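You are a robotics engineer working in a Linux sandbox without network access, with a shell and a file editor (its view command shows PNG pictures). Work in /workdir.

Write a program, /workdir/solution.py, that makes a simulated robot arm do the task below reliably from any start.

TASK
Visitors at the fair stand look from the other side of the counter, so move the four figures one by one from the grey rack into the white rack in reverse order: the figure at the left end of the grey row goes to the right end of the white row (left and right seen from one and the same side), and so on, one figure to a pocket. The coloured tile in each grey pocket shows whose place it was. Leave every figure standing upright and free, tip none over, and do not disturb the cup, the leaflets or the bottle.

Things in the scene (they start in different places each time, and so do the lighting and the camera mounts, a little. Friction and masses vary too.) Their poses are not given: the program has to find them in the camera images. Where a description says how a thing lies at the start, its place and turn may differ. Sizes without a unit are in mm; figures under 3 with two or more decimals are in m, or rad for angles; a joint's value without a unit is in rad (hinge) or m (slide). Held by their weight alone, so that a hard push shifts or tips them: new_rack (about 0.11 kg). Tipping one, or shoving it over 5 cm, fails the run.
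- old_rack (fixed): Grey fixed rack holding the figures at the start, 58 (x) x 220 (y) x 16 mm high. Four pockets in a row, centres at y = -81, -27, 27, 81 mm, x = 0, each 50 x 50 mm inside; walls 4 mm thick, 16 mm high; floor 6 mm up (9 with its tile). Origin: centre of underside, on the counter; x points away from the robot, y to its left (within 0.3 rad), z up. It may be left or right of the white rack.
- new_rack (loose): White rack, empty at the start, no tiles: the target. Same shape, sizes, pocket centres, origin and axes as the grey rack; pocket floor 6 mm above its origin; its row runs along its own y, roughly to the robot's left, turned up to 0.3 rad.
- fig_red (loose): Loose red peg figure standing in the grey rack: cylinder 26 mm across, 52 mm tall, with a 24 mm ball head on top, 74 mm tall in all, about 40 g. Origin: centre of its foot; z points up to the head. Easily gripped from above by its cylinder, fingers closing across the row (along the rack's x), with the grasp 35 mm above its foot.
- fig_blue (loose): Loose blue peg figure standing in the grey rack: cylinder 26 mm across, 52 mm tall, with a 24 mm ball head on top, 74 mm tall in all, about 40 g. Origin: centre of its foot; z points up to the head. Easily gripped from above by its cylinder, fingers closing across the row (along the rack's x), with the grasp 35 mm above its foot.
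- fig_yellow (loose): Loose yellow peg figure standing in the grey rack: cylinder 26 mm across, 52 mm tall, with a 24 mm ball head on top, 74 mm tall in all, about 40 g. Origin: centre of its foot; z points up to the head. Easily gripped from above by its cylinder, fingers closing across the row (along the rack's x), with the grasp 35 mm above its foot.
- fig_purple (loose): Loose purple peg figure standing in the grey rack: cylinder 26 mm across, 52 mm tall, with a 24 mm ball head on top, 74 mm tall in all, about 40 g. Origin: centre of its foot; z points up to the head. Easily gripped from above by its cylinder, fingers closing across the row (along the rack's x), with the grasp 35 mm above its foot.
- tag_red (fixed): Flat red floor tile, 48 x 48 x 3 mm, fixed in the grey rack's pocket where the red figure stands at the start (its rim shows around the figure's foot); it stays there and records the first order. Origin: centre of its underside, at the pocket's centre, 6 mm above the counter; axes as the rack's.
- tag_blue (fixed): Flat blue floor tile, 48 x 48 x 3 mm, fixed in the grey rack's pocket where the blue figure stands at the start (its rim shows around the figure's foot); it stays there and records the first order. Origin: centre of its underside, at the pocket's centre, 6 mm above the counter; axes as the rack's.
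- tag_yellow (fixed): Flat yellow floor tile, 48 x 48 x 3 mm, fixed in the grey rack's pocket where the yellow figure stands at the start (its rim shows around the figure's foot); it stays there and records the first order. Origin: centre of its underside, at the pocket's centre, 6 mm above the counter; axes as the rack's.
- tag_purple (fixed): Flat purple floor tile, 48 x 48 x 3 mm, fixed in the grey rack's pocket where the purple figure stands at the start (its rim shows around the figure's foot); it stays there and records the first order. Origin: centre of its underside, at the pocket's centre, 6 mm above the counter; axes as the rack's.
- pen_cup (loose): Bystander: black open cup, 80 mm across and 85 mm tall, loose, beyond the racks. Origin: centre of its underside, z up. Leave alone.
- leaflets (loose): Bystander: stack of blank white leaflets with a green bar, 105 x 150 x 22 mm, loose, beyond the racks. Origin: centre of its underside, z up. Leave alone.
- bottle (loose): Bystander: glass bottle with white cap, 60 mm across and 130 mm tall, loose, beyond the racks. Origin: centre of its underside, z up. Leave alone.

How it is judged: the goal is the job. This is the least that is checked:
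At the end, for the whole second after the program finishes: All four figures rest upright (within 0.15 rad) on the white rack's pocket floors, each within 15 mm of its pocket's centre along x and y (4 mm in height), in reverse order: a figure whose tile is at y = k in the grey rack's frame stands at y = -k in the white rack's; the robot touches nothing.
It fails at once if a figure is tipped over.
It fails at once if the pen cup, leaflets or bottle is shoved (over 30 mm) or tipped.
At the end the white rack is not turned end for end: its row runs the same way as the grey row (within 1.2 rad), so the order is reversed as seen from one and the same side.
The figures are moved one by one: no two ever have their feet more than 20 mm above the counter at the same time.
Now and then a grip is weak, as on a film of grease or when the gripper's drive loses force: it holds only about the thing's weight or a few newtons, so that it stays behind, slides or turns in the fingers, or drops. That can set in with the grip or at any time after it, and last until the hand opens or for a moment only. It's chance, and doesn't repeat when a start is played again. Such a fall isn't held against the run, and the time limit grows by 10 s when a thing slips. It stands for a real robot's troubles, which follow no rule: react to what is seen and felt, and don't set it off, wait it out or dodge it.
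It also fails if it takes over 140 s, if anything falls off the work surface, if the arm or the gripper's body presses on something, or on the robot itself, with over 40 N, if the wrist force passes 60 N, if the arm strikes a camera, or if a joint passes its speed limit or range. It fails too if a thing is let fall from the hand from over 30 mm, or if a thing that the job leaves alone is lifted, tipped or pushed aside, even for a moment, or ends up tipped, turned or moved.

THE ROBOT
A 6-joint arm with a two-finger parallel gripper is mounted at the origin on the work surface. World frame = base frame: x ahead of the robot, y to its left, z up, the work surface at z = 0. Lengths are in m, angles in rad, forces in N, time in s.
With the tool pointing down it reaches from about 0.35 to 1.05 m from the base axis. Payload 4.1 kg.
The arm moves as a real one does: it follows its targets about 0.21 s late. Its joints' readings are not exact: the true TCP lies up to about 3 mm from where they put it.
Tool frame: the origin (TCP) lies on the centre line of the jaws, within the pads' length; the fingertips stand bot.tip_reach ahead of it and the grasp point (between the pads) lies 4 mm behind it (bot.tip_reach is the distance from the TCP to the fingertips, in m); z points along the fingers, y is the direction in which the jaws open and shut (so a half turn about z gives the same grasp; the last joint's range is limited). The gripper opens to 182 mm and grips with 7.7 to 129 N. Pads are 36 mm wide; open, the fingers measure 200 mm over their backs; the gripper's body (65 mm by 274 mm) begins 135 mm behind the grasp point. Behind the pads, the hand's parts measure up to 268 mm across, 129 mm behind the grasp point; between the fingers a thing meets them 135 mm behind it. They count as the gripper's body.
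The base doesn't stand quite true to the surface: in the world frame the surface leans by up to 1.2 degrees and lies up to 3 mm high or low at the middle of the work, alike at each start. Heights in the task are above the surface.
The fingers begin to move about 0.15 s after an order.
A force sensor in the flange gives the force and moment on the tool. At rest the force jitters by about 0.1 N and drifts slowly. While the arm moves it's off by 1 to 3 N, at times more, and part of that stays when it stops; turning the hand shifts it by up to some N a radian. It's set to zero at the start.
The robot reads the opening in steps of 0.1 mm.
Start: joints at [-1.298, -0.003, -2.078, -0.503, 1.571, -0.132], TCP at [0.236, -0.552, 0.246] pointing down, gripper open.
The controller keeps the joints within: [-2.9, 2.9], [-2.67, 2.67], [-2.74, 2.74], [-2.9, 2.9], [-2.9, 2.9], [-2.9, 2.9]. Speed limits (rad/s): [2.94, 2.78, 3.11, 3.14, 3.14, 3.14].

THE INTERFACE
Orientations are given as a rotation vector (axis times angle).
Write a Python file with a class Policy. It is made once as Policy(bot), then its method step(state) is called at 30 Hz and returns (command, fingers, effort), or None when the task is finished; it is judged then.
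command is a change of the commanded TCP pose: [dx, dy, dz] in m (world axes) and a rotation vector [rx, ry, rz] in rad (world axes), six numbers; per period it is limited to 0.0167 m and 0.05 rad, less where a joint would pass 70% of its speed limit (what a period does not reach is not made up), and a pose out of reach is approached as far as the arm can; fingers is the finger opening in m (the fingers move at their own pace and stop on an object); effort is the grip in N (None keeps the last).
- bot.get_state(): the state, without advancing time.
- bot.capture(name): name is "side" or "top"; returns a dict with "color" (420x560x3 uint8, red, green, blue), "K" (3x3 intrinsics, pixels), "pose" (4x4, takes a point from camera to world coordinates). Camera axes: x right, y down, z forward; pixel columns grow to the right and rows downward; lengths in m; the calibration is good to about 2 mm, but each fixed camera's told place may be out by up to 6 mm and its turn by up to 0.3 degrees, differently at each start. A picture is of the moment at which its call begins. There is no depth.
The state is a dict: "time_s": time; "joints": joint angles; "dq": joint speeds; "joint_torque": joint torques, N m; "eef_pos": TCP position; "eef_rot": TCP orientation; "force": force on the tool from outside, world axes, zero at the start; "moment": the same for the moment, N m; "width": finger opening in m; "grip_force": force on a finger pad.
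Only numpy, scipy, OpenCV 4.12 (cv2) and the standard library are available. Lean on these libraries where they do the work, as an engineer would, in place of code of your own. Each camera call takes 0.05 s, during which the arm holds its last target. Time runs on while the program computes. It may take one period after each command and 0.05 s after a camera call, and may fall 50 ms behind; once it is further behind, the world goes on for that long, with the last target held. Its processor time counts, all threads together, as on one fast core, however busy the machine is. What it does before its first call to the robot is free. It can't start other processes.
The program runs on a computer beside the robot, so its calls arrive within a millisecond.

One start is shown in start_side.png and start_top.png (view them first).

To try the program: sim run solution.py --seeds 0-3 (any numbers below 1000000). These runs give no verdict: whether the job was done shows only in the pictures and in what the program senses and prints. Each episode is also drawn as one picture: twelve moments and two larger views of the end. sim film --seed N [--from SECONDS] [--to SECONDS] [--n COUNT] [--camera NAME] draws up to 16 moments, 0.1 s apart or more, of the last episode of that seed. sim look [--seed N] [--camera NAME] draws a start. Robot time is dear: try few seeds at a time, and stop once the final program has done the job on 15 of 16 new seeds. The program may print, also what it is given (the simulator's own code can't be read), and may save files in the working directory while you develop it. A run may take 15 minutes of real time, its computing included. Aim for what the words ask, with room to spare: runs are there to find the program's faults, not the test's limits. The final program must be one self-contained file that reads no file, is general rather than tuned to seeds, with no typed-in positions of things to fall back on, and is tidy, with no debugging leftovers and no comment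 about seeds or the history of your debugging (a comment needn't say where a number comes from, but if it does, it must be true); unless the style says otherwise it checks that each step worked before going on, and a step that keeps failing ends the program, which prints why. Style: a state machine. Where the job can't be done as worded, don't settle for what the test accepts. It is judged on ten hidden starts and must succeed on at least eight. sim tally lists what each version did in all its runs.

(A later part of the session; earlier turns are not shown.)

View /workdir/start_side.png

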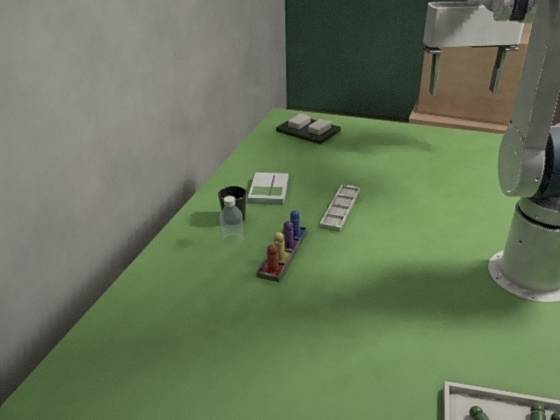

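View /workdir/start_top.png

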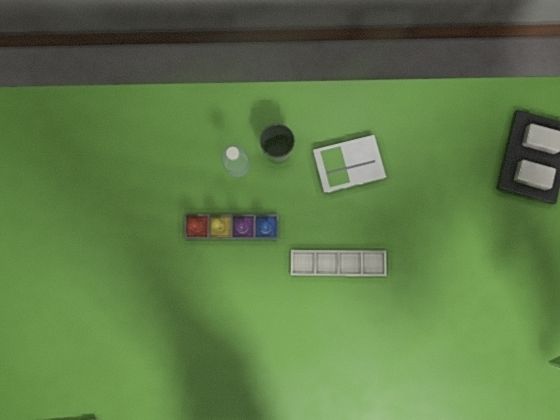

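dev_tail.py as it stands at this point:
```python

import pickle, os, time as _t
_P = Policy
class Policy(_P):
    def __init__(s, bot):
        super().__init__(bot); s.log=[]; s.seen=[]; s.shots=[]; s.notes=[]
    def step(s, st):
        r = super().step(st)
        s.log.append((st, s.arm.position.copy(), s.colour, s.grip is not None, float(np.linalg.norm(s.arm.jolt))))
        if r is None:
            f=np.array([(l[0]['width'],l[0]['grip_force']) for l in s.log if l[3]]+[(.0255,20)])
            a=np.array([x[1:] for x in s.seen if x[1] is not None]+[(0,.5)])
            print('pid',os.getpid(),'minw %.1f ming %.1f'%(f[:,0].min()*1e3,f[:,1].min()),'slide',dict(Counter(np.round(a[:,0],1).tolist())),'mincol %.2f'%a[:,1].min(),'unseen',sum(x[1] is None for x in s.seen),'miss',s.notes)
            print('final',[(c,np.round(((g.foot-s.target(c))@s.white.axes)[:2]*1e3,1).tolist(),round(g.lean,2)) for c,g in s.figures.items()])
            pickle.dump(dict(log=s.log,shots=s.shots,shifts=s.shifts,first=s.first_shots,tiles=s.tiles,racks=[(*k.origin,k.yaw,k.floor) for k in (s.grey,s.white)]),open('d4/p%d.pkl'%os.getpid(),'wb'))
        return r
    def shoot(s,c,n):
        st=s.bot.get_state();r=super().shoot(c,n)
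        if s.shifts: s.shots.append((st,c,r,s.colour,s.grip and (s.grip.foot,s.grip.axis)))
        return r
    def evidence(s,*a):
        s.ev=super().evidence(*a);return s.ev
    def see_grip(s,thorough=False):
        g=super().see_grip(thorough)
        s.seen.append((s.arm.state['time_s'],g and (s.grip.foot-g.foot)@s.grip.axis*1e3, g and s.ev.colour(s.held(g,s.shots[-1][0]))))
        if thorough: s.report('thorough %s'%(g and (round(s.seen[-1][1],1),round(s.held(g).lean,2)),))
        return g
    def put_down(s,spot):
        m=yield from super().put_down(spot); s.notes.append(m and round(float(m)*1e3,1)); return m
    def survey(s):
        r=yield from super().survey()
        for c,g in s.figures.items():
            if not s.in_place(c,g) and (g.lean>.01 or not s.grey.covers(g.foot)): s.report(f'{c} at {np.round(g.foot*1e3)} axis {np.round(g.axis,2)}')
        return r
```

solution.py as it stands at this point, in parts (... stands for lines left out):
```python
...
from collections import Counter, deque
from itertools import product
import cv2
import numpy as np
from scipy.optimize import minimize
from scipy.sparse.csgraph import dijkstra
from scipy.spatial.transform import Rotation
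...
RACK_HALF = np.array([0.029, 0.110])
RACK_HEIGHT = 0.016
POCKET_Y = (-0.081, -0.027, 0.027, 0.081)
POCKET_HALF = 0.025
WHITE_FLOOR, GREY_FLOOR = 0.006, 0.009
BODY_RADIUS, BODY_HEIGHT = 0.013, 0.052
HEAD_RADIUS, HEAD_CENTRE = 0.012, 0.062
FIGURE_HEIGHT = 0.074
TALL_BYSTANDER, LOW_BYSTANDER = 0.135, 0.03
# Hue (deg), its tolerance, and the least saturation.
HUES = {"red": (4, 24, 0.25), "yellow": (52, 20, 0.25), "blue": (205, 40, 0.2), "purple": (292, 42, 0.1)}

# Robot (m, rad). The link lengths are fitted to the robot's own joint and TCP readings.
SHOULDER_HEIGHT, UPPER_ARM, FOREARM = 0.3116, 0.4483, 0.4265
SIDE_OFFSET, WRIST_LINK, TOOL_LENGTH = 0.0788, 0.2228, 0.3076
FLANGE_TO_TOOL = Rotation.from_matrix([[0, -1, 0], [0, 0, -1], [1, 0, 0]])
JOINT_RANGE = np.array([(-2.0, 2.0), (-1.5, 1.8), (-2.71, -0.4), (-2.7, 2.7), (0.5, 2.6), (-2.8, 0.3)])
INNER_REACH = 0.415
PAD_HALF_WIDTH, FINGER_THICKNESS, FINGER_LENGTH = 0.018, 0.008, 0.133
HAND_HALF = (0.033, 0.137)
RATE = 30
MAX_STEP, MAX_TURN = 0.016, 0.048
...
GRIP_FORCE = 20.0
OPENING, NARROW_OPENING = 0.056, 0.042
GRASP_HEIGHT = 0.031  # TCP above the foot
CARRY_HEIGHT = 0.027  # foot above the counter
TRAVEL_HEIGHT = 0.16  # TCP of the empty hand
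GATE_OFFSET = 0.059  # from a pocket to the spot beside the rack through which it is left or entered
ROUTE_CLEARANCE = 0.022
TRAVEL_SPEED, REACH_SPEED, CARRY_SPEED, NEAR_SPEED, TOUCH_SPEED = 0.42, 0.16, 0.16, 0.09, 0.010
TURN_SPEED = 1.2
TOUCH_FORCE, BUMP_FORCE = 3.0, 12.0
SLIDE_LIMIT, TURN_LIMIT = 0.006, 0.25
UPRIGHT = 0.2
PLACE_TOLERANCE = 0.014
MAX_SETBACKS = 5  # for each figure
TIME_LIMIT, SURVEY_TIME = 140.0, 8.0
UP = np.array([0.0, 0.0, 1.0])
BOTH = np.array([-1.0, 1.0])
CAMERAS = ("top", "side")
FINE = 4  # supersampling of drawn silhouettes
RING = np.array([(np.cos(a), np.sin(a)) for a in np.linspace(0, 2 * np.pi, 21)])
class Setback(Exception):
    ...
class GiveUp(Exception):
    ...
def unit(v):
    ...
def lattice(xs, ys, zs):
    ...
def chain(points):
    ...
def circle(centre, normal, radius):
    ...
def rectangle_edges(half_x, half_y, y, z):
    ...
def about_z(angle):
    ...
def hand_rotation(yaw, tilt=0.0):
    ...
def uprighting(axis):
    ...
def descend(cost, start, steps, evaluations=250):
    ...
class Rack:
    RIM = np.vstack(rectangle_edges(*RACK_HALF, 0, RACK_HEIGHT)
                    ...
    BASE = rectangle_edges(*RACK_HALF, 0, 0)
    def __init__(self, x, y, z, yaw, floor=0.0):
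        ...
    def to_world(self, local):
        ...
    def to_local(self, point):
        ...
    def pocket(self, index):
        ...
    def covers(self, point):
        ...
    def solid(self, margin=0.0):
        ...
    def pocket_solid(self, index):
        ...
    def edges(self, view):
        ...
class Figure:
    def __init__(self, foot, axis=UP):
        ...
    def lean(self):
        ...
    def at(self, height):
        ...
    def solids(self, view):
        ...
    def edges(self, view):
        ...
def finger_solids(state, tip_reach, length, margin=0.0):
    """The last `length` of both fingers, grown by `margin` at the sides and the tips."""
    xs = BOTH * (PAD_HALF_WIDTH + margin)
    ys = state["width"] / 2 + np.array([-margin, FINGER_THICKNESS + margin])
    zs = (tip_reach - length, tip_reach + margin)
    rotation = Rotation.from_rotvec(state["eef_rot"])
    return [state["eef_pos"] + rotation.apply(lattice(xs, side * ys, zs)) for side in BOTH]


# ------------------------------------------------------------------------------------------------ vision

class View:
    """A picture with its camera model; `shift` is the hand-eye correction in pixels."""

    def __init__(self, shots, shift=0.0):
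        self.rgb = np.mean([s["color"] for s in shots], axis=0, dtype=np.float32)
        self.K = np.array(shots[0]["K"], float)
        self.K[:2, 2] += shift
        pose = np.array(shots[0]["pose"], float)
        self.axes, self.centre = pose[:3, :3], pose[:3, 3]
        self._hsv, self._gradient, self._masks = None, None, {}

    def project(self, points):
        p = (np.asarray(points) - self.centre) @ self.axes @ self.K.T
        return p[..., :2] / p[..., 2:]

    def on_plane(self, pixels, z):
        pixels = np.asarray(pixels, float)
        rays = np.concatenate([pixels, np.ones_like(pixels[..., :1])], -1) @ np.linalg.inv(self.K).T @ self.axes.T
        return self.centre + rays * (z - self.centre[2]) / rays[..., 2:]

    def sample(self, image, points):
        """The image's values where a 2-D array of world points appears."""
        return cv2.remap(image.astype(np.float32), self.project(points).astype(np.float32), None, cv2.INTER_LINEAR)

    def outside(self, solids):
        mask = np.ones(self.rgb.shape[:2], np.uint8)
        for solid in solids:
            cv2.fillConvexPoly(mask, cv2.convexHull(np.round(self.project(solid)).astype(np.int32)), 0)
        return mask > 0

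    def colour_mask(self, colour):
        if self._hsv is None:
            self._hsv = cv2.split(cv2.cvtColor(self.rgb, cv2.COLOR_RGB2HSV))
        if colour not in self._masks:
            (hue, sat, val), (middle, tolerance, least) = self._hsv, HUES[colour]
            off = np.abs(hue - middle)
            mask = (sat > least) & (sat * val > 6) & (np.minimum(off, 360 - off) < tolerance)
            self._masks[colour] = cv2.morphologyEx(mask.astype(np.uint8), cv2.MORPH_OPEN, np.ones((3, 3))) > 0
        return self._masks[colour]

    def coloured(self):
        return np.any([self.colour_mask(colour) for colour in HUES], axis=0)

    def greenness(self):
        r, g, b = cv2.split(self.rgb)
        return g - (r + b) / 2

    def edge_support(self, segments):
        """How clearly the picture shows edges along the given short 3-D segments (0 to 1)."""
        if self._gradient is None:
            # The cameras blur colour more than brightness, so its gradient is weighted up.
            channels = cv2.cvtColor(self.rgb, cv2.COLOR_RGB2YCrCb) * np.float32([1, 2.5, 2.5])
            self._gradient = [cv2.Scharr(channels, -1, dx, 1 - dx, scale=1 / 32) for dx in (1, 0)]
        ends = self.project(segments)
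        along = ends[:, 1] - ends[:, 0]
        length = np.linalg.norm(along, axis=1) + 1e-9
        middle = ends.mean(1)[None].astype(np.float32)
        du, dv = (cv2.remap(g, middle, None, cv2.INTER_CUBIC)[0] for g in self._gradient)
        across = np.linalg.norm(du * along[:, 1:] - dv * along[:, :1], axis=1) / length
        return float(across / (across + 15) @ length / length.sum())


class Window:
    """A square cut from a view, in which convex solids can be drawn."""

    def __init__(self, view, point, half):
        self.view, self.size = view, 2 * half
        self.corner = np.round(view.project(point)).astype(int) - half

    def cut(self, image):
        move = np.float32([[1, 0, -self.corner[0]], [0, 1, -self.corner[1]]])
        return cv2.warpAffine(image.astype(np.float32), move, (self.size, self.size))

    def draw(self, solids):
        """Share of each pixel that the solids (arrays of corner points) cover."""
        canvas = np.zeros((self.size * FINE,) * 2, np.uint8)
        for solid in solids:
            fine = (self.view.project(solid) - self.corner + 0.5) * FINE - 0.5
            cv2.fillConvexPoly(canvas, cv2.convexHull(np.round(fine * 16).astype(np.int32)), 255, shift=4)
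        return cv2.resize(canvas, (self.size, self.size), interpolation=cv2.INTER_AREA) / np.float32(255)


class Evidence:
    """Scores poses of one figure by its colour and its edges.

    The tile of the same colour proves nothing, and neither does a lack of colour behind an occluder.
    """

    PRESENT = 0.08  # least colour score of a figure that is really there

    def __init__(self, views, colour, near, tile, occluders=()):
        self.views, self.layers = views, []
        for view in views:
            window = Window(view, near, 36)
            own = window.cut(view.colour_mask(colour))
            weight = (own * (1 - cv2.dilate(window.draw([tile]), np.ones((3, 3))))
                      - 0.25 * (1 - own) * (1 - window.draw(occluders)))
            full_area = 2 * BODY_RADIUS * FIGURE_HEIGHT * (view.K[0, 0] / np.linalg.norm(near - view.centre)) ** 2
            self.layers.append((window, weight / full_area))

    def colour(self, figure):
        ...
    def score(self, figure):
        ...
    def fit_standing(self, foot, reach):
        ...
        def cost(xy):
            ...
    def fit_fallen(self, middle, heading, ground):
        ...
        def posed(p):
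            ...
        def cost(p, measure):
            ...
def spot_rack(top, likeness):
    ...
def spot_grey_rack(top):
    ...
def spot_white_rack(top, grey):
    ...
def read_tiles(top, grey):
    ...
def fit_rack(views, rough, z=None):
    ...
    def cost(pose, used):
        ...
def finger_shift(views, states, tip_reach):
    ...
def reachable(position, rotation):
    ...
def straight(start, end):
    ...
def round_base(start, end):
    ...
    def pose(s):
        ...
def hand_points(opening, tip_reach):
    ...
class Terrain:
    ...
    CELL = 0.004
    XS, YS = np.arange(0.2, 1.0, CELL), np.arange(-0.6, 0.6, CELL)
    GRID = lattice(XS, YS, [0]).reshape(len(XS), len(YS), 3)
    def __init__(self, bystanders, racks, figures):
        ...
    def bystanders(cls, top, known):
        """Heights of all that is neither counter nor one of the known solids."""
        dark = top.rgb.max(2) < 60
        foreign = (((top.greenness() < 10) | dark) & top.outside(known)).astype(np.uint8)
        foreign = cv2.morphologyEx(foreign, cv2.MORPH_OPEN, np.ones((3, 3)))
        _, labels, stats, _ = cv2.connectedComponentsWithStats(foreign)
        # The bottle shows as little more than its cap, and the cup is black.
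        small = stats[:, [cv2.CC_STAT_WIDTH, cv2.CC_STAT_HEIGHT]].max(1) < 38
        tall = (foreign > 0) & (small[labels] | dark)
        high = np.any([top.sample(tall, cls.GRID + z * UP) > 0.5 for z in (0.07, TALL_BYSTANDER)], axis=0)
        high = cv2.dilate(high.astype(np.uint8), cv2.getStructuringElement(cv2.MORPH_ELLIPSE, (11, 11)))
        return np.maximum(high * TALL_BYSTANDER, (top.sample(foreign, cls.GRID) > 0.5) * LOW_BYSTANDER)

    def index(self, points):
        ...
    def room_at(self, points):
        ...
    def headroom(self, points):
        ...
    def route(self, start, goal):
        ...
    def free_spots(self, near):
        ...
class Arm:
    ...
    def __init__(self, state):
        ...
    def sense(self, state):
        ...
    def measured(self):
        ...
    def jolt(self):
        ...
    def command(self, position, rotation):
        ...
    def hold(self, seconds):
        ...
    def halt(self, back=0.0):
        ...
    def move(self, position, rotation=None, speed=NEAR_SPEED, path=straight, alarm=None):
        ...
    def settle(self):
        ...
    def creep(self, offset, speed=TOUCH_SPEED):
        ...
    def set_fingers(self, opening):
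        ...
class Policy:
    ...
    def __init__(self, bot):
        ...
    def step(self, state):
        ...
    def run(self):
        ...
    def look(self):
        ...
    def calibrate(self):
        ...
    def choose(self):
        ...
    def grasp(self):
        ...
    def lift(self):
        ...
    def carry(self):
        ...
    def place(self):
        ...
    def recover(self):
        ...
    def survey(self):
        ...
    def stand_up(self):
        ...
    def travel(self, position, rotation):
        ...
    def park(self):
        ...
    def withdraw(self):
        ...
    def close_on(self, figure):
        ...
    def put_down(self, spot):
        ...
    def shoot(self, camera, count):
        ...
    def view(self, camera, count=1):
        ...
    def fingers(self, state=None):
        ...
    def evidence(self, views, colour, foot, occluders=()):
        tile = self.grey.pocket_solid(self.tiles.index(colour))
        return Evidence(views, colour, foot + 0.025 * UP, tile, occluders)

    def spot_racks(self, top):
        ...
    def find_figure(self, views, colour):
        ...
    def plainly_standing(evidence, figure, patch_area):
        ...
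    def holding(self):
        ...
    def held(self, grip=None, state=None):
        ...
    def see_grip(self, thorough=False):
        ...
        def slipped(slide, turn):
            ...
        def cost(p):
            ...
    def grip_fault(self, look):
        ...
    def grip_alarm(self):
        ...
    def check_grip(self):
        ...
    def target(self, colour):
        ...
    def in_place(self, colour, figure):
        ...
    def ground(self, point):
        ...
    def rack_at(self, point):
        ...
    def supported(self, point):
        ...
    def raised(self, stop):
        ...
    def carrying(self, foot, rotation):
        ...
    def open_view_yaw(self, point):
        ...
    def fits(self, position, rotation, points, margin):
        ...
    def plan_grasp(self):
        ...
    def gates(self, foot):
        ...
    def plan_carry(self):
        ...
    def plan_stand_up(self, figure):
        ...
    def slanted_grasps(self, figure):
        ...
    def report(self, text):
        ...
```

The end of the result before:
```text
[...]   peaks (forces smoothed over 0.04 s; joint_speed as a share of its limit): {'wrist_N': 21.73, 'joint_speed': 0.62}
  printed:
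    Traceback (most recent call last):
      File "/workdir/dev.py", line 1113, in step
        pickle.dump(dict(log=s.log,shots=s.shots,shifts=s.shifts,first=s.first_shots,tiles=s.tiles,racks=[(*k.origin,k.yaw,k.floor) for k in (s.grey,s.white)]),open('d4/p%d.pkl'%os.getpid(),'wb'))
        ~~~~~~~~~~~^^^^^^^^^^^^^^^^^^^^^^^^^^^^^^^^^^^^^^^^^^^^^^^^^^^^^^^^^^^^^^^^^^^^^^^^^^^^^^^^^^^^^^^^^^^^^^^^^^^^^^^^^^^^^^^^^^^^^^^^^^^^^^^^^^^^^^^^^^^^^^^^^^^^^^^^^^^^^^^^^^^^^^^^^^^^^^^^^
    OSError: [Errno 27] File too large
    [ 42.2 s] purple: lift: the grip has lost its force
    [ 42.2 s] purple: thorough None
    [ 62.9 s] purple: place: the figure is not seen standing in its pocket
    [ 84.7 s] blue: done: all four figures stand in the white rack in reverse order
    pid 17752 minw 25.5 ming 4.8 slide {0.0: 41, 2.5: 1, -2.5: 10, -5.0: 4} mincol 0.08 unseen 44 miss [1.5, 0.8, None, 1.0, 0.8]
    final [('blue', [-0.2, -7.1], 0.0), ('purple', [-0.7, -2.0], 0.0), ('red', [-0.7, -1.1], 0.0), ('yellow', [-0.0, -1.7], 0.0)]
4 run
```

```bash
cd /workdir; ls -la d4; rm d4/*; python3 - <<'E'
s=open('dev_tail.py').read()
s=s.replace("pickle.dump(dict(log=s.log,shots=s.shots,","[pickle.dump(s.shots[k:k+8],open('d4/s%d_%03d.pkl'%(os.getpid(),k),'wb')) for k in range(0,len(s.shots),8)]\n            pickle.dump(dict(log=s.log,")
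open('dev_tail.py','w').write(s)
E
df -h . | tail -1; sim film --seed 5 --from 12.5 --to 17 --n 12; sim film --seed 6 --from 63 --to 69 --n 12; ls pics
```

```text
total 262152
drwxr-xr-x 2 agent agent     4096 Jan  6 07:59 .
drwxr-xr-x 7 agent agent     4096 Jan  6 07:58 ..
-rw-r--r-- 1 agent agent 67108864 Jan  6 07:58 p17748.pkl
-rw-r--r-- 1 agent agent 67108864 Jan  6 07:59 p17750.pkl
-rw-r--r-- 1 agent agent 67108864 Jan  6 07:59 p17752.pkl
-rw-r--r-- 1 agent agent 67108864 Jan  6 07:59 p17754.pkl
/dev/vda        252G  2.7G   79G   4% /
picture: /workdir/pics/part_0_5.png
picture: /workdir/pics/part_1_6.png
film_25_2.png
film_29_0.png
film_29_1.png
film_29_2.png
film_29_3.png
film_37_10.png
film_37_11.png
film_37_4.png
film_37_5.png
film_37_6.png
film_37_7.png
film_37_8.png
film_37_9.png
film_41_4.png
film_41_5.png
film_41_6.png
film_41_7.png
part_0_5.png
part_1_6.png
```

View /workdir/pics/part_0_5.png

View /workdir/pics/film_41_4.png

```bash
cd /workdir; cat solution.py dev_tail.py > dev.py; sim run dev.py --seeds 4-7 | grep -v drawn
```

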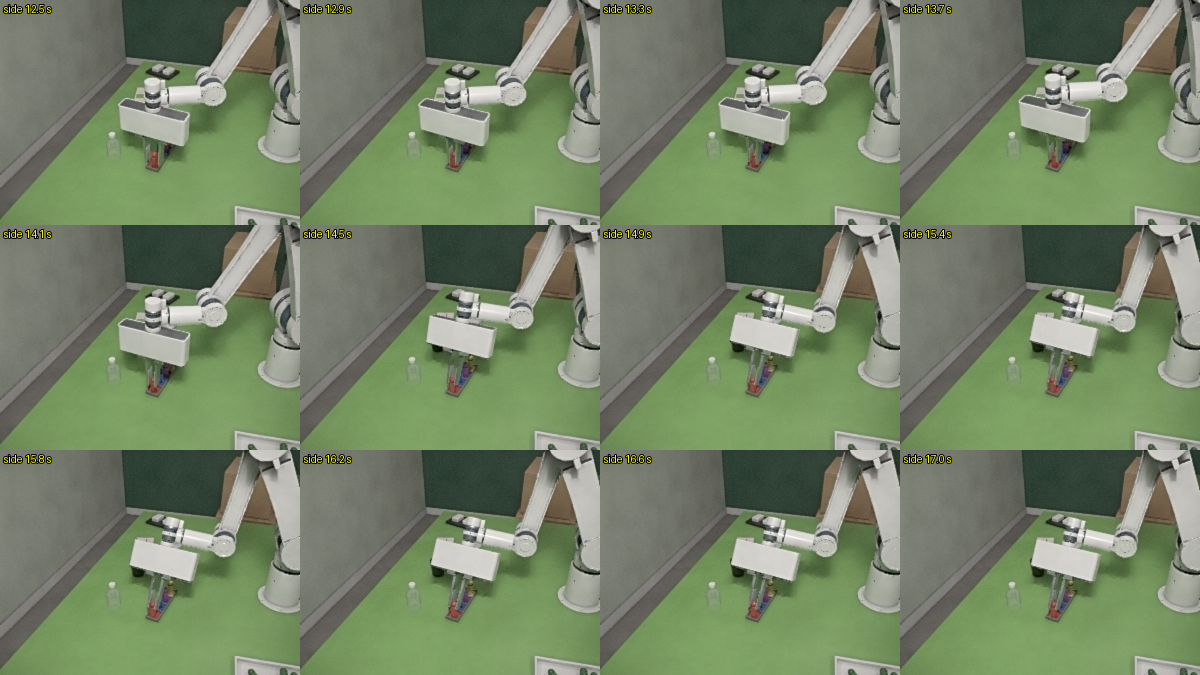

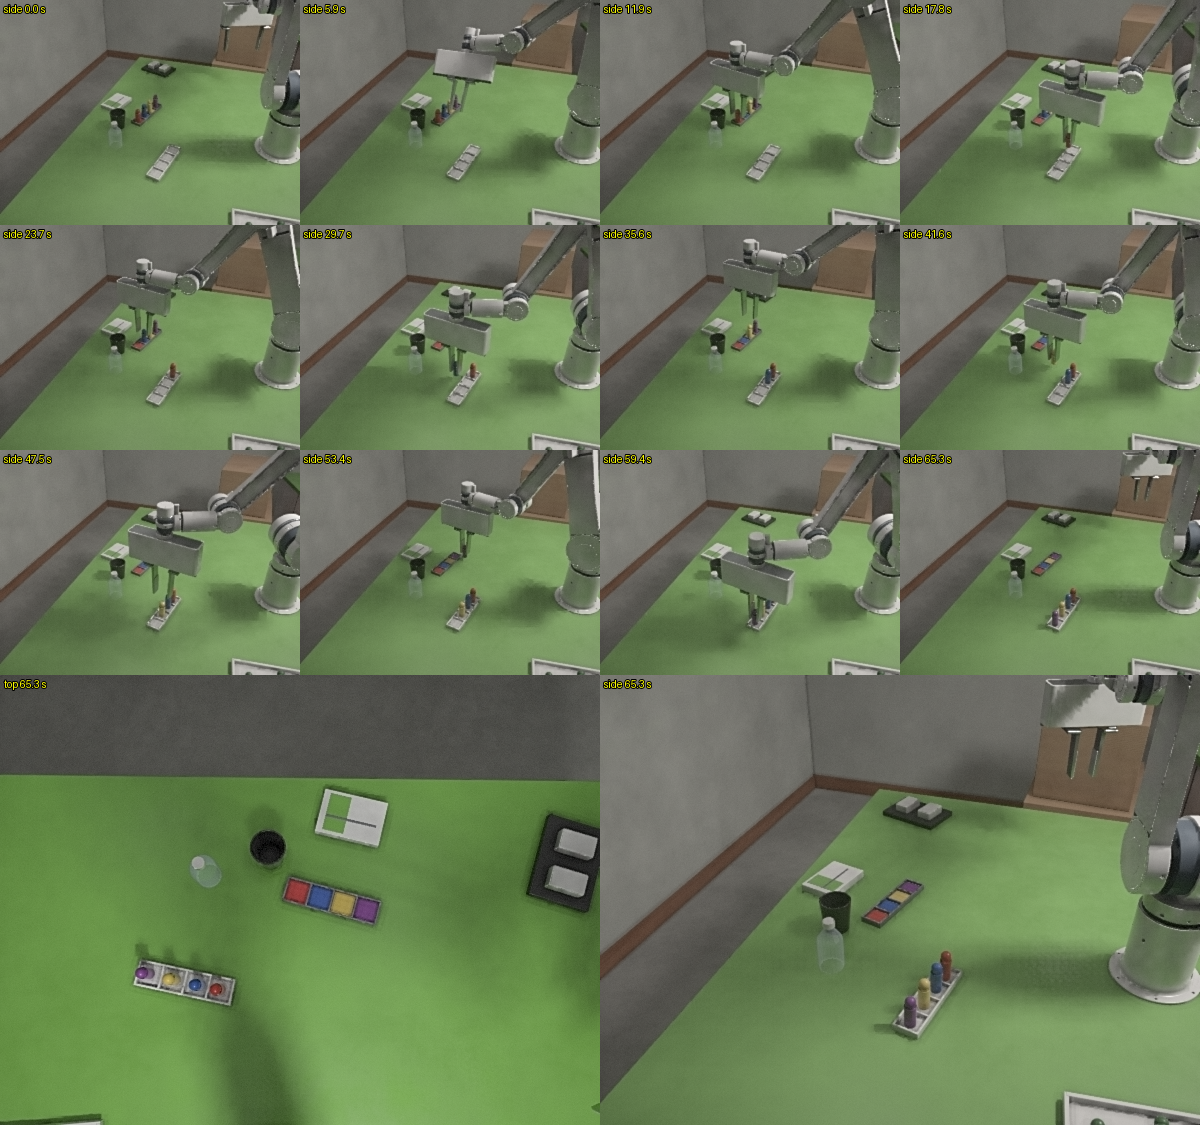

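```text
seed 4: ran (23.49 s, 2.11 s of it while the program computed)
  peaks (forces smoothed over 0.04 s; joint_speed as a share of its limit): {'wrist_N': 2.88, 'joint_speed': 0.38}
  printed:
    [ 13.8 s] red: lift: the grip has lost its force
    [ 13.8 s] red: thorough None
    [ 20.0 s] red: survey: the purple figure is not seen
    [ 20.0 s] red: survey: the purple figure is not seen
    [ 20.0 s] red: survey: the purple figure is not seen
    [ 20.0 s] red: survey: the purple figure is not seen
    [ 20.0 s] red: survey: the purple figure is not seen
    [ 20.0 s] red: giving up: the same step keeps failing
    pid 10875 minw 25.5 ming 8.7 slide {0.0: 1} mincol 0.50 unseen 1 miss [None]
    final [('purple', [245.8, -448.5], 0.0), ('yellow', [243.8, -327.2], 0.0), ('blue', [248.7, -218.9], 0.0), ('red', [253.5, -116.1], 0.0)]
seed 5: ran (72.92 s, 1.53 s of it while the program computed)
  peaks (forces smoothed over 0.04 s; joint_speed as a share of its limit): {'wrist_N': 17.25, 'joint_speed': 0.57}
  printed:
    [ 70.8 s] yellow: done: all four figures stand in the white rack in reverse order
    pid 10876 minw 25.5 ming 20.0 slide {-5.0: 27, -2.5: 29, 0.0: 49, 2.5: 7} mincol 0.30 unseen 0 miss [4.4, 1.0, 0.8, 0.9]
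    final [('yellow', [2.9, -5.9], 0.0), ('purple', [0.5, -7.0], 0.0), ('blue', [0.5, -5.0], 0.0), ('red', [1.9, -3.9], 0.0)]
seed 6: ran (68.8 s, 1.52 s of it while the program computed)
  peaks (forces smoothed over 0.04 s; joint_speed as a share of its limit): {'wrist_N': 13.99, 'joint_speed': 0.31}
  printed:
    [ 66.7 s] red: done: all four figures stand in the white rack in reverse order
    pid 10877 minw 25.5 ming 20.0 slide {0.0: 27, 2.5: 61, 5.0: 3} mincol 0.09 unseen 7 miss [-0.9, 0.9, 0.9, 0.9]
    final [('red', [1.8, 3.6], 0.0), ('blue', [1.4, 3.5], 0.0), ('purple', [1.0, 2.1], 0.0), ('yellow', [0.2, 5.1], 0.0)]
seed 7: ran (87.22 s, 2.95 s of it while the program computed)
  peaks (forces smoothed over 0.04 s; joint_speed as a share of its limit): {'wrist_N': 22.58, 'joint_speed': 0.62}
  printed:
    [ 28.4 s] red: lift: the grip has lost its force
    [ 28.4 s] red: thorough (np.float64(-0.1), 0.0)
    [ 62.7 s] purple: place: the figure is not seen standing in its pocket
    [ 84.8 s] blue: done: all four figures stand in the white rack in reverse order
    pid 10878 minw 25.5 ming 2.9 slide {0.0: 50, 2.5: 1, -0.1: 1, -2.5: 3} mincol 0.10 unseen 44 miss [1.5, None, 0.8, 5.4, -3.6]
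    final [('blue', [-0.3, -1.5], 0.0), ('purple', [0.7, -1.4], 0.0), ('red', [-0.5, -1.1], 0.0), ('yellow', [0.1, -1.4], 0.0)]
4 run
```

```bash
cd /workdir; cat > lib.py <<'E'
import pickle,glob
from solution import *
np.set_printoptions(precision=1,suppress=True,linewidth=200)
class B: tip_reach=.008
def load(pid):
    d=pickle.load(open(f'd4/p{pid}.pkl','rb'));d['shots']=sum([pickle.load(open(f,'rb')) for f in sorted(glob.glob(f'd4/s{pid}_*'))],[])
    P=Policy(B);P.shifts=d['shifts'];P.first_shots=d['first'];P.tiles=d['tiles'];P.grey,P.white=[Rack(*r) for r in d['racks']]
    P.first_top=View(d['first'][0],P.shifts['top']);return d,P
def ov(v,c,solids,h=25,k=5,img=None):
    w=Window(v,c,h);im=cv2.resize(np.clip(w.cut(v.rgb*1.3 if img is None else img),0,255).astype(np.uint8)[...,::-1],None,fx=k,fy=k,interpolation=cv2.INTER_CUBIC)
    for s in solids:
        p=((v.project(s)-w.corner+.5)*k-.5)*16
        cv2.polylines(im,[cv2.convexHull(p.astype(np.int32))],True,(255,255,255),1,cv2.LINE_AA,4)
    return im
def grid(I,n):
    I=I+[I[0]*0]*(-len(I)%n);return np.vstack([np.hstack(I[i:i+n]) for i in range(0,len(I),n)])
E
cat > a2.py <<'E'
from lib import *
I=[]
for pid in (10875,10876,10877,10878):
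    d,P=load(pid);H=[s for s in d['shots'] if s[4]]
    print(pid,P.shifts,P.grey.origin*1e3,P.white.origin*1e3)
    for st,c,r,col,g in H[::max(1,len(H)//15)][:16]:
        v=View(r,P.shifts[c]);f=P.held(Figure(*g),st);I.append(ov(v,f.at(.035),f.solids(v),22))
        w=Window(v,f.at(.035),22);m=w.draw(f.solids(v))>.9;y=w.cut(cv2.cvtColor(v.rgb,cv2.COLOR_RGB2YCrCb))
        ring=(cv2.dilate(w.draw(f.solids(v)),np.ones((13,13)))>.5)&~(cv2.dilate(w.draw(f.solids(v)),np.ones((7,7)))>.5)
        print(col,np.median(y[m],0)-(0,.5,.5),np.median(y[ring],0)-(0,.5,.5),round(w.cut(v.colour_mask(col))[m].mean(),2))
cv2.imwrite('v.png',grid(I,9))
E
python3 a2.py
```

View /workdir/v.png

```text
10875 {'top': array([0.8, 0.7]), 'side': array([-0.8,  1.8])} [650.7 -78.4   3.2] [463.6 247.2   4. ]
red [ 62.1   6.  -11.8] [ 85.8  -4.1 -10.1] 0.2
10876 {'top': array([ 0.6, -0.2]), 'side': array([ 0.1, -0.3])} [501.7 207.1   4. ] [ 599.8 -234.1    1.9]
red [ 92.2  22.6 -15.2] [99.2 -1.8 -9.6] 0.62
red [ 92.9  25.7 -15.2] [115.8  -8.7 -16.4] 0.68
red [ 87.   29.5 -14.8] [119.4  -9.6 -19.8] 0.88
red [ 85.4  22.7 -14.2] [115.9  -9.8 -19.2] 0.73
red [ 90.1  18.4 -11.2] [112.9  -8.6 -16.3] 0.64
blue [82.4 -8.9 15.7] [92.7 -5.5 -4.6] 0.67
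blue [ 80.5 -12.   19.7] [112.1  -8.8 -16.3] 0.83
blue [ 79.9 -11.4  16.7] [116.4 -10.1 -18.8] 0.83
blue [84.  -8.   9.5] [110.8  -8.8 -16.2] 0.59
purple [77.1  9.8  8.8] [104.6  -1.4  -9.8] 0.75
purple [80.4 11.   9.9] [114.3  -9.1 -16.4] 0.79
purple [76.   7.7  6. ] [113.2  -9.5 -18.2] 0.67
purple [84.3  4.9  3.1] [110.9  -7.1 -13.6] 0.55
yellow [134.6   8.6 -21.7] [113.2  -5.7 -15.1] 0.69
yellow [147.5   8.8 -27.2] [116.   -9.2 -19.4] 0.96
yellow [124.2   3.2 -19.8] [109.3  -7.  -13.9] 0.67
10877 {'top': array([2.4, 0.8]), 'side': array([-0.2, -0.4])} [ 504.  -181.     1.9] [547.9 186.8   6.4]
yellow [ 63.    2.2 -13.5] [ 71.2  -5.4 -10.3] 0.88
yellow [ 60.8   1.5 -13.7] [ 69.1  -5.8 -12. ] 0.79
yellow [ 69.8   0.8 -14. ] [ 80.3  -6.6 -13.5] 0.67
yellow [ 76.    3.  -12.8] [77.7 -4.1 -9.8] 0.76
purple [29.3  2.1 -0.5] [ 74.7  -7.3 -14.9] 0.31
purple [28.8  1.9 -0.4] [ 76.3  -6.8 -13.8] 0.24
purple [34.   2.1 -0.5] [ 81.7  -7.  -13.7] 0.36
blue [29.3 -4.3  4.7] [ 70.9  -5.5 -12. ] 0.8
blue [30.5 -5.4  3.3] [ 77.2  -7.5 -14.6] 0.71
blue [28.9 -4.8  3. ] [ 74.3  -6.8 -13.6] 0.64
blue [35.2 -5.3  2.4] [ 79.2  -7.1 -13.5] 0.59
blue [37.5 -4.4  3.7] [74.8 -3.2 -7. ] 0.59
red [35.7 10.1 -8.7] [ 87.1  -7.4 -15.8] 0.64
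red [35.1 10.9 -8.2] [ 75.6  -6.8 -13.6] 0.7
red [36.6  9.7 -7.9] [ 78.8  -6.2 -13.8] 0.6
red [38.2  8.1 -8.8] [ 72.3  -6.5 -12.6] 0.49
10878 {'top': array([1.7, 0.4]), 'side': array([-1.8, -0.2])} [479.6 195.8   4.2] [ 513.3 -157.7    2.6]
yellow [ 94.4  -0.8 -16.8] [ 86.1  -2.  -14.3] 0.47
yellow [101.2  -2.1 -18. ] [110.2  -8.8 -17.6] 0.38
yellow [ 91.7  -1.9 -17. ] [124.8 -10.5 -19.1] 0.24
yellow [ 95.3  -1.  -16.6] [123.7 -10.  -17.9] 0.42
yellow [102.3   0.1 -18.5] [126.7 -10.3 -18.1] 0.61
red [ 65.4  11.4 -12.4] [ 86.3  -3.  -11.3] 0.55
red [ 63.    7.6 -12.5] [113.5  -9.8 -16.7] 0.24
red [ 64.3   6.3 -11.9] [127.2 -10.3 -18.8] 0.0
red [ 71.8   7.6 -12. ] [124.6 -10.3 -18.8] 0.15
purple [57.4  1.3 -3.2] [87.9 -7.  -9.1] 0.1
purple [56.7 -0.8 -3.5] [109.3 -10.2 -17.2] 0.0
purple [57.7 -0.4 -2.5] [122.4  -9.4 -13.1] 0.0
purple [60.5 -0.6 -3.2] [112.7  -9.2 -16.3] 0.0
purple [63.3  0.7 -2. ] [129.5  -3.9 -10.6] 0.0
blue [57.2 -6.3  1. ] [ 99.1  -8.8 -15.8] 0.46
blue [60.  -7.5  1.2] [118.5  -9.6 -16.7] 0.54
```

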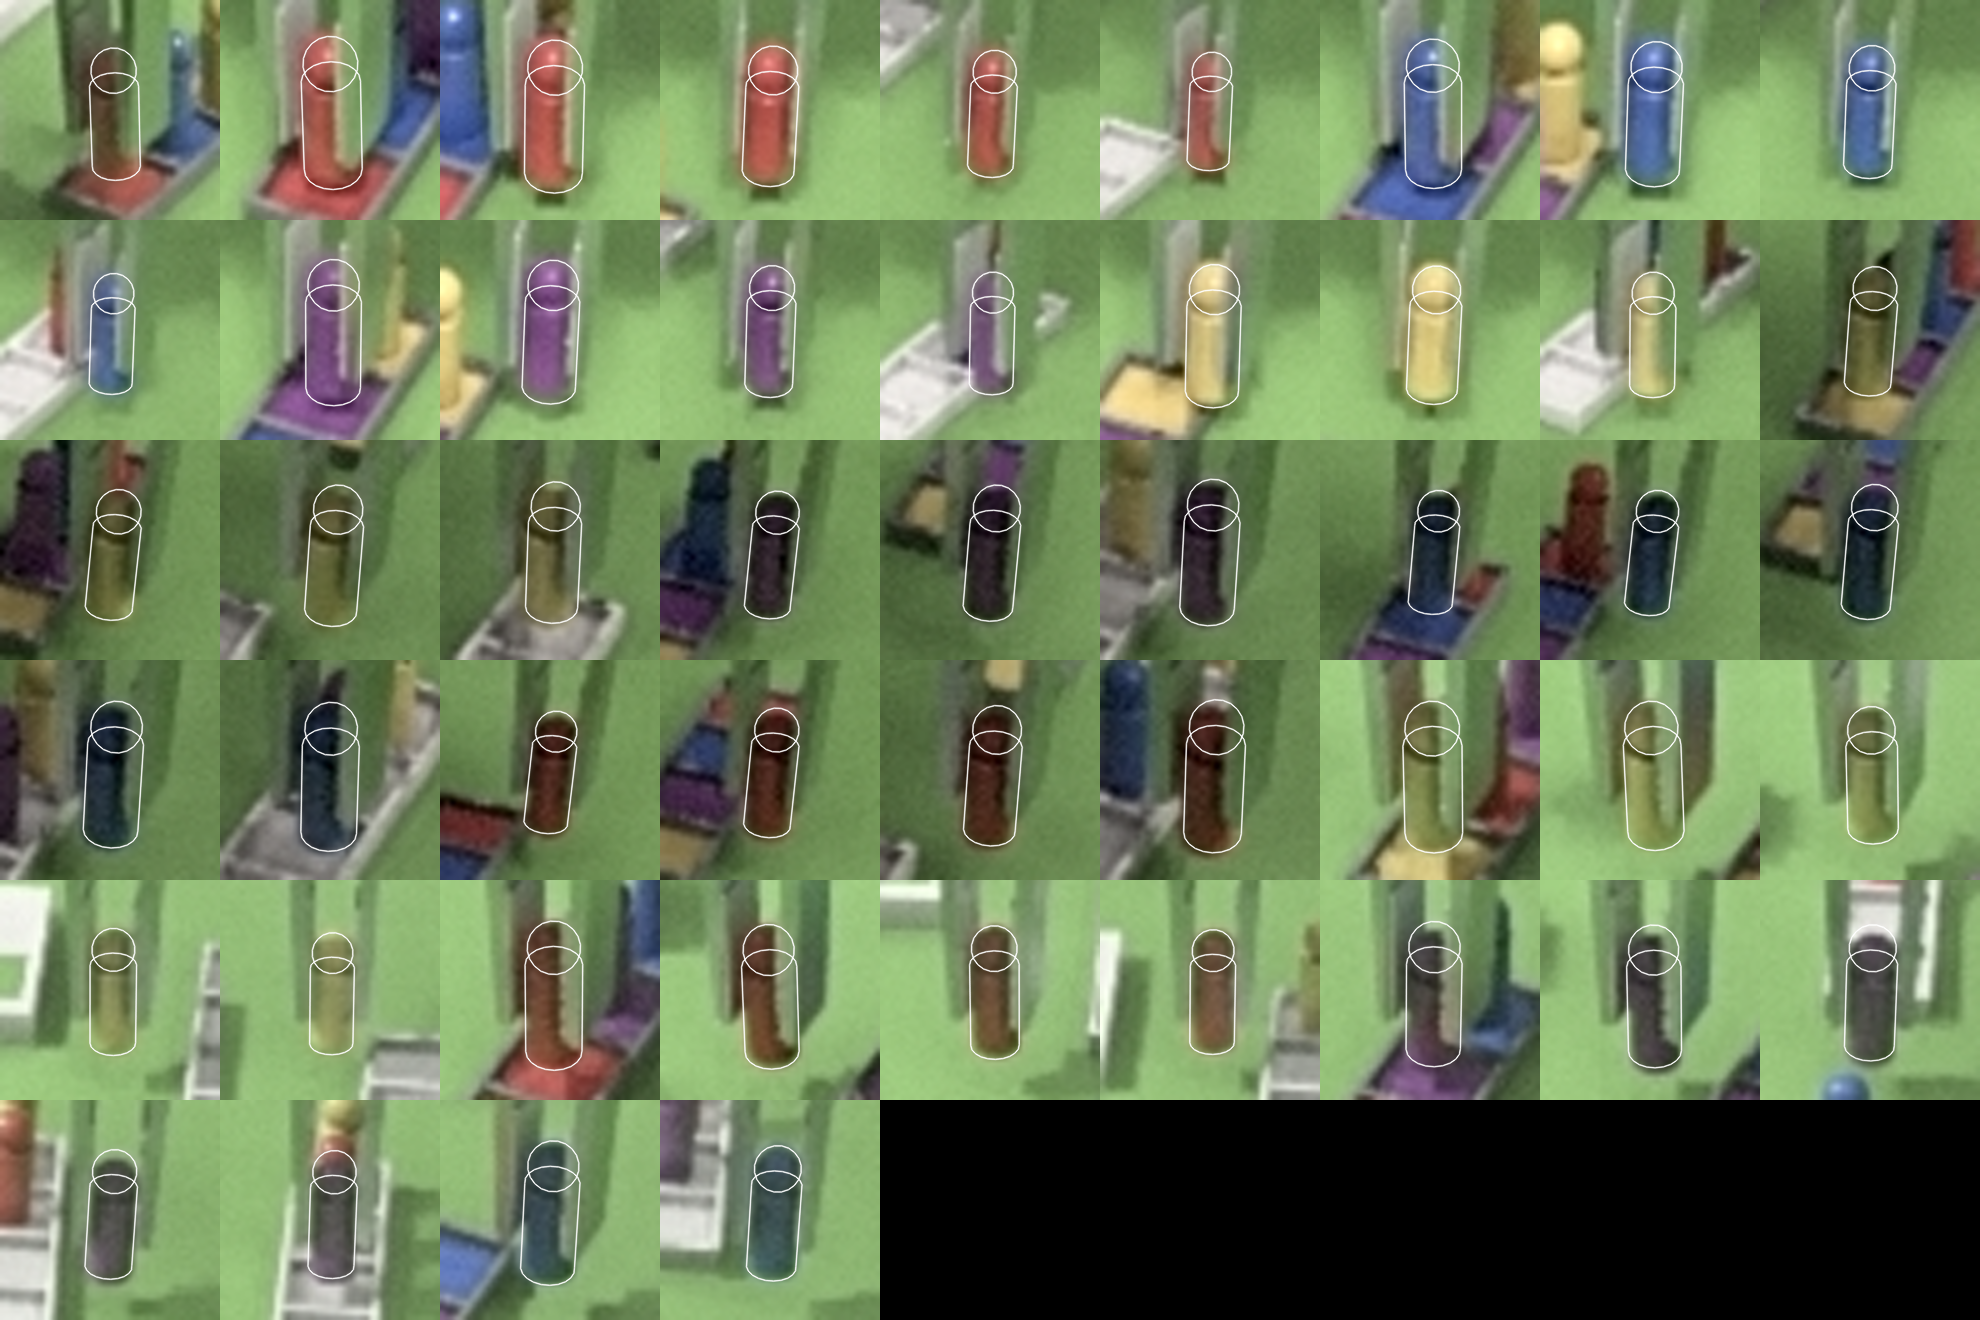

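```bash
cd /workdir; python3 - <<'E'
s=open('solution.py').read()
def rep(a,b):
    global s
    assert s.count(a)==1,(s.count(a),a)
    s=s.replace(a,b)
def between(a,b,new):
    global s
    i=s.index(a);j=s.index(b,i);s=s[:i]+new+s[j:]
rep('''"purple": (292, 42, 0.1)}
''','''"purple": (292, 42, 0.1)}
# The same for a figure in shade, where green light from the counter dulls it. Purple can turn dark grey.
SHADED_HUES = {"red": (8, 34, 0.2), "yellow": (56, 22, 0.25), "blue": (200, 48, 0.15), "purple": (300, 55, 0.06)}
''')
between('    def colour_mask(self','    def coloured(','''    def colour_mask(self, colour):
        if colour not in self._masks:
            self._masks[colour] = hue_mask(self.rgb, *HUES[colour])
        return self._masks[colour]

''')
rep("self._hsv, self._gradient, self._masks = None, None, {}","self._gradient, self._masks = None, {}")
rep('''class View:
''','''def despeckle(mask):
    return cv2.morphologyEx(mask.astype(np.uint8), cv2.MORPH_OPEN, np.ones((3, 3))) > 0


def hue_mask(rgb, middle, tolerance, least_saturation):
    hue, saturation, value = cv2.split(cv2.cvtColor(rgb, cv2.COLOR_RGB2HSV))
    off = np.abs(hue - middle)
    return despeckle((saturation > least_saturation) & (saturation * value > 6) & (np.minimum(off, 360 - off) < tolerance))


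def dark_grey_mask(rgb):
    _, saturation, value = cv2.split(cv2.cvtColor(rgb, cv2.COLOR_RGB2HSV))
    return despeckle((saturation < 0.27) & (value < 0.72 * np.median(value)))


class View:
''')
between('    The tile of the same colour proves','            full_area =','''    Colour proves nothing where the grey rack could show it too, nor does a lack of it behind an occluder.
    """

    PRESENT = 0.08  # least colour score of a figure that is really there

    def __init__(self, views, colour, near, grey, tile, occluders=()):
        self.views, self.layers = views, []
        for view in views:
            window = Window(view, near, 36)
            rgb = window.cut(view.rgb)
            off_tile, off_rack = (1 - cv2.dilate(window.draw([solid]), np.ones((3, 3)))
                                  for solid in (grey.pocket_solid(tile), grey.solid()))
            own = hue_mask(rgb, *SHADED_HUES[colour])
            dulled = dark_grey_mask(rgb) & ~own & (colour == "purple")
            weight = own * off_tile + dulled * off_rack - 0.25 * ~(own | dulled) * (1 - window.draw(occluders))
''')
rep('''        tile = self.grey.pocket_solid(self.tiles.index(colour))
        return Evidence(views, colour, foot + 0.025 * UP, tile, occluders)''','''        return Evidence(views, colour, foot + 0.025 * UP, self.grey, self.tiles.index(colour), occluders)''')
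rep('''        foreign = (((top.greenness() < 10) | dark) & top.outside(known)).astype(np.uint8)
        foreign = cv2.morphologyEx(foreign, cv2.MORPH_OPEN, np.ones((3, 3)))
        _, labels, stats, _ = cv2.connectedComponentsWithStats(foreign)
''','''        foreign = despeckle(((top.greenness() < 10) | dark) & top.outside(known))
        _, labels, stats, _ = cv2.connectedComponentsWithStats(foreign.astype(np.uint8))
''')
rep("(foreign > 0) & (small","foreign & (small")
open('solution.py','w').write(s)
E
cat > a3.py <<'E'
from lib import *
import sys
class A: pass
for pid in map(int,sys.argv[1:]):
    d,P=load(pid);o={};P.arm=A()
    for st,c,r,col,g in d['shots']:
        if not g: continue
        P.grip=Figure(*g);P.colour=col;P.arm.state=st;B.get_state=staticmethod(lambda:st);P.shoot=lambda *a:r
        ev=[];P.evidence=lambda *a:(ev.append(Policy.evidence(P,*a)),ev[-1])[1]
        k=P.see_grip();k2=P.see_grip(True)
        o.setdefault(col,[]).append((np.nan,)*4 if not(k and k2) else((P.grip.foot-k.foot)@P.grip.axis*1e3,ev[0].colour(P.held(k))*100,(P.grip.foot-k2.foot)@P.grip.axis*1e3,P.held(k2).lean*10))
    for c,a in o.items():
        print(pid,c)
        for row in np.array(a).T: print('   ',' '.join('%3.0f'%x for x in row))
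E
python3 a3.py 10875 10876 10877 10878
```

```text
10875 red
      0
     21
     -2
      2
10876 red
     -5  -5  -5  -5  -5  -5  -3  -5  -3   0   0  -5  -5   0  -5  -3  -3  -5  -3  -3  -3   0  -3   0   0   0   0   0   0   0   0   2   0
     36  35  37  35  51  60  61  69  71  73  76  81  84  84  84  86  85  82  82  81  80  72  74  72  70  71  68  69  72  69  68  72  69
    -13 -13  -5  -6  -5  -5  -2  -3  -2  -2  -1  -4  -3  -1  -3  -3  -3  -4  -1  -2  -1  -2  -1  -1  -0  -0  -1  -0  -0   1   0   1  -0
      3   3   0   0   0   0   0   1   0   0   0   1   1   0   1   0   0   0   0   0   0   0   1   0   1   1   1   1   1   1   1   1   1
10876 blue
     -5  -3  -3  -3  -5  -3  -3  -3   0   0  -5  -5   0  -3  -3   0  -3  -3   0   0   0   0   0   0   0   0   2   2   0
     41  39  41  40  53  62  61  68  75  76  82  83  80  82  81  78  77  75  74  72  70  68  60  61  58  58  59  63  58
     -6 -11  -4 -11  -5  -3  -3  -2  -1  -1  -3  -4  -1  -2  -2  -1  -2  -1  -1  -2  -1  -1  -0   0  -0  -1   1   2   0
      2   2   1   3   0   1   1   1   0   0   0   1   0   0   0   0   0   0   0   0   1   1   1   1   1   1   1   1   1
10876 purple
      0  -3   0  -3  -3  -3  -3  -5  -3   0   0   0   0   0   0   0  -3   0   0   0   0   0   0   3   0   3
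     37  39  39  39  53  59  61  67  70  73  76  77  77  78  75  68  66  65  66  57  57  50  57  50  60  54
     -7  -5  -6  -6  -5  -4  -4  -5  -4  -2  -3  -0  -0   0  -1  -1  -1  -0  -0  -1  -1  -0   0   1   1   1
      2   2   2   1   1   1   1   0   0   0   1   0   0   0   0   0   0   1   1   1   2   1   1   1   1   1
10876 yellow
      0  -5  -5  -5   0  -5   0  -3   0  -3  -3  -3  -3   0   0   0   0   0   0   0   3   3   0
     38  39  43  43  62  74  79  89  89  89  90  89  85  83  77  71  69  62  65  57  58  57  59
     -3  -4  -4  -4  -0  -3  -0  -2  -1  -3  -3  -2  -1  -0  -0   1   1   2   1  -0   1  -0   1
      1   1   1   0   1   1   0   0   0   1   1   0   0   0   0   0   1   1   1   0   1   1   3
10877 yellow
      0   2   0   0   2   0   0   2   2   5   2   0   2   2   5   2   2   2   2
     68  68  70  70  83  82  81  72  61  47  45  69  70  65  64  70  70  69  65
      1   3   0   1   3   2  -0   3   1   5   2   1   2   2   5   2   3   2   3
      0   0   0   0   0   0   0   1   0   0   0   0   0   0   1   0   0   0   0
10877 purple
      3   0   0   3   0   0   3   0   0   0  -3   0   0   0   0   0   0   0   0   0   0   0   3
     38  38  33  31  39  34  40  27  35  28  14  29  41  55  54  53  45  46  52  55  47  48  52
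     -5  -7  -0   3   1   0   0   0   0  -1  -0   0  -1   0  -0   0   0  -0  -0   0   0   0   1
      3   3   0   1   1   1   1   2   2   2   2   0   1   0   1   1   0   0   1   0   0   0   0
10877 blue
      3   3   0   0   0   3   3   3   0   3   0   0   0   3   3   3   3   3   3   3   3   3   3   3   3   3
     53  57  49  60  60  60  60  56  56  38  37  55  56  58  44  54  52  55  50  43  46  48  44  51  54  51
      2   2   0   0   1   1   1   1   1   1  -0   0  -0  -0   1   2  -1  -0   0   1   1  -0   1   1   1   1
      1   1   0   0   1   1   0   0   0   2   1   1   2   1   0   1   1   1   1   1   1   1   1   0   1   0
10877 red
      3   3   5   3   3   3   3   3   3   3   3   0   3   3   3   3   3   3   3   3   3   3   3   3   3   0   3   3   3
     63  68  63  64  72  62  72  74  56  45  51  68  67  66  66  66  64  62  60  58  57  56  51  49  49  54  49  55  52
      3   3   4   3   3   2   3   3   3   2   2   0   1   1  -0   0   1   1   2   2   1   2   3   2   3   1   3   3   3
      1   0   0   0   1   1   1   0   1   1   1   0   0   0   1   1   1   1   0   0   0   0   0   1   0   0   0   0   0
10878 yellow
      0   0   0   0   0   0   0   0   0   0  -3   0   0   0   0   0   0   0   0   0   3   0   0   0   0   0   0   0
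     32  36  39  37  48  51  43  41  43  49  49  52  46  47  48  57  62  51  52  61  65  65  72  64  72  69  72  76
     -0  -0  -0  -0  -1  -0  -0  -0  -2  -1  -2  -1  -6  -4  -7  -4  -2  -2  -2  -1   1   1   1   0   0   0   1  -0
      0   0   0   0   0   0   0   0   2   0   2   0   3   2   3   2   2   2   2   0   0   0   0   0   0   0   0   1
10878 red
      0   0   0  -2   0   0   0   0   0   0   0   0   0   0   0   0   0   0   0   0   0   0   0   0   0   0
     30  30  30  31  41  37  36  35  42  44  35  38  41  38  35  35  41  34  47  41  40  43  37  53  57  68
     -0  -1   0  -2  -1  -1  -1  -1  -3  -2  -2  -2  -2  -2  -1  -1  -1  -1  -1  -0   0  -0  -0  -0  -0  -0
      0   0   0   2   0   0   0   0   2   2   2   2   2   2   2   2   1   1   1   0   0   1   1   0   0   1
10878 purple
      5   3   5   5   3   5   5   5   5   3   5   3   5   5   3   3   5   3   3   5   5   5   5   5   3
     17  20  37  48  47  43  56  59  78  74  74  77  76  75  79  73  74  75  74  75  77  74  83  86  82
    -12 -15 -13 -11   3   4   4   4   4   3   4   2   4   3   3   4   4   3   4   5   4   5   5   4   3
      4   4   4   4   0   0   1   2   0   0   0   1   0   0   0   0   0   0   0   0   1   0   0   0   0
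10878 blue
      0   0   0   0   0   0   0   0   0   0   0   0   0   0  -2   0   0   0   0
     30  35  37  32  50  47  40  49  52  47  47  55  39  41  48  45  52  46  49
    -15  -4 -11   0  -1  -1  -1  -0  -1  -1  -1   0  -0   0  -2   1   0  -0   0
      4   2   3   1   0   0   0   1   0   0   0   0   1   0   0   0   0   0   1
```

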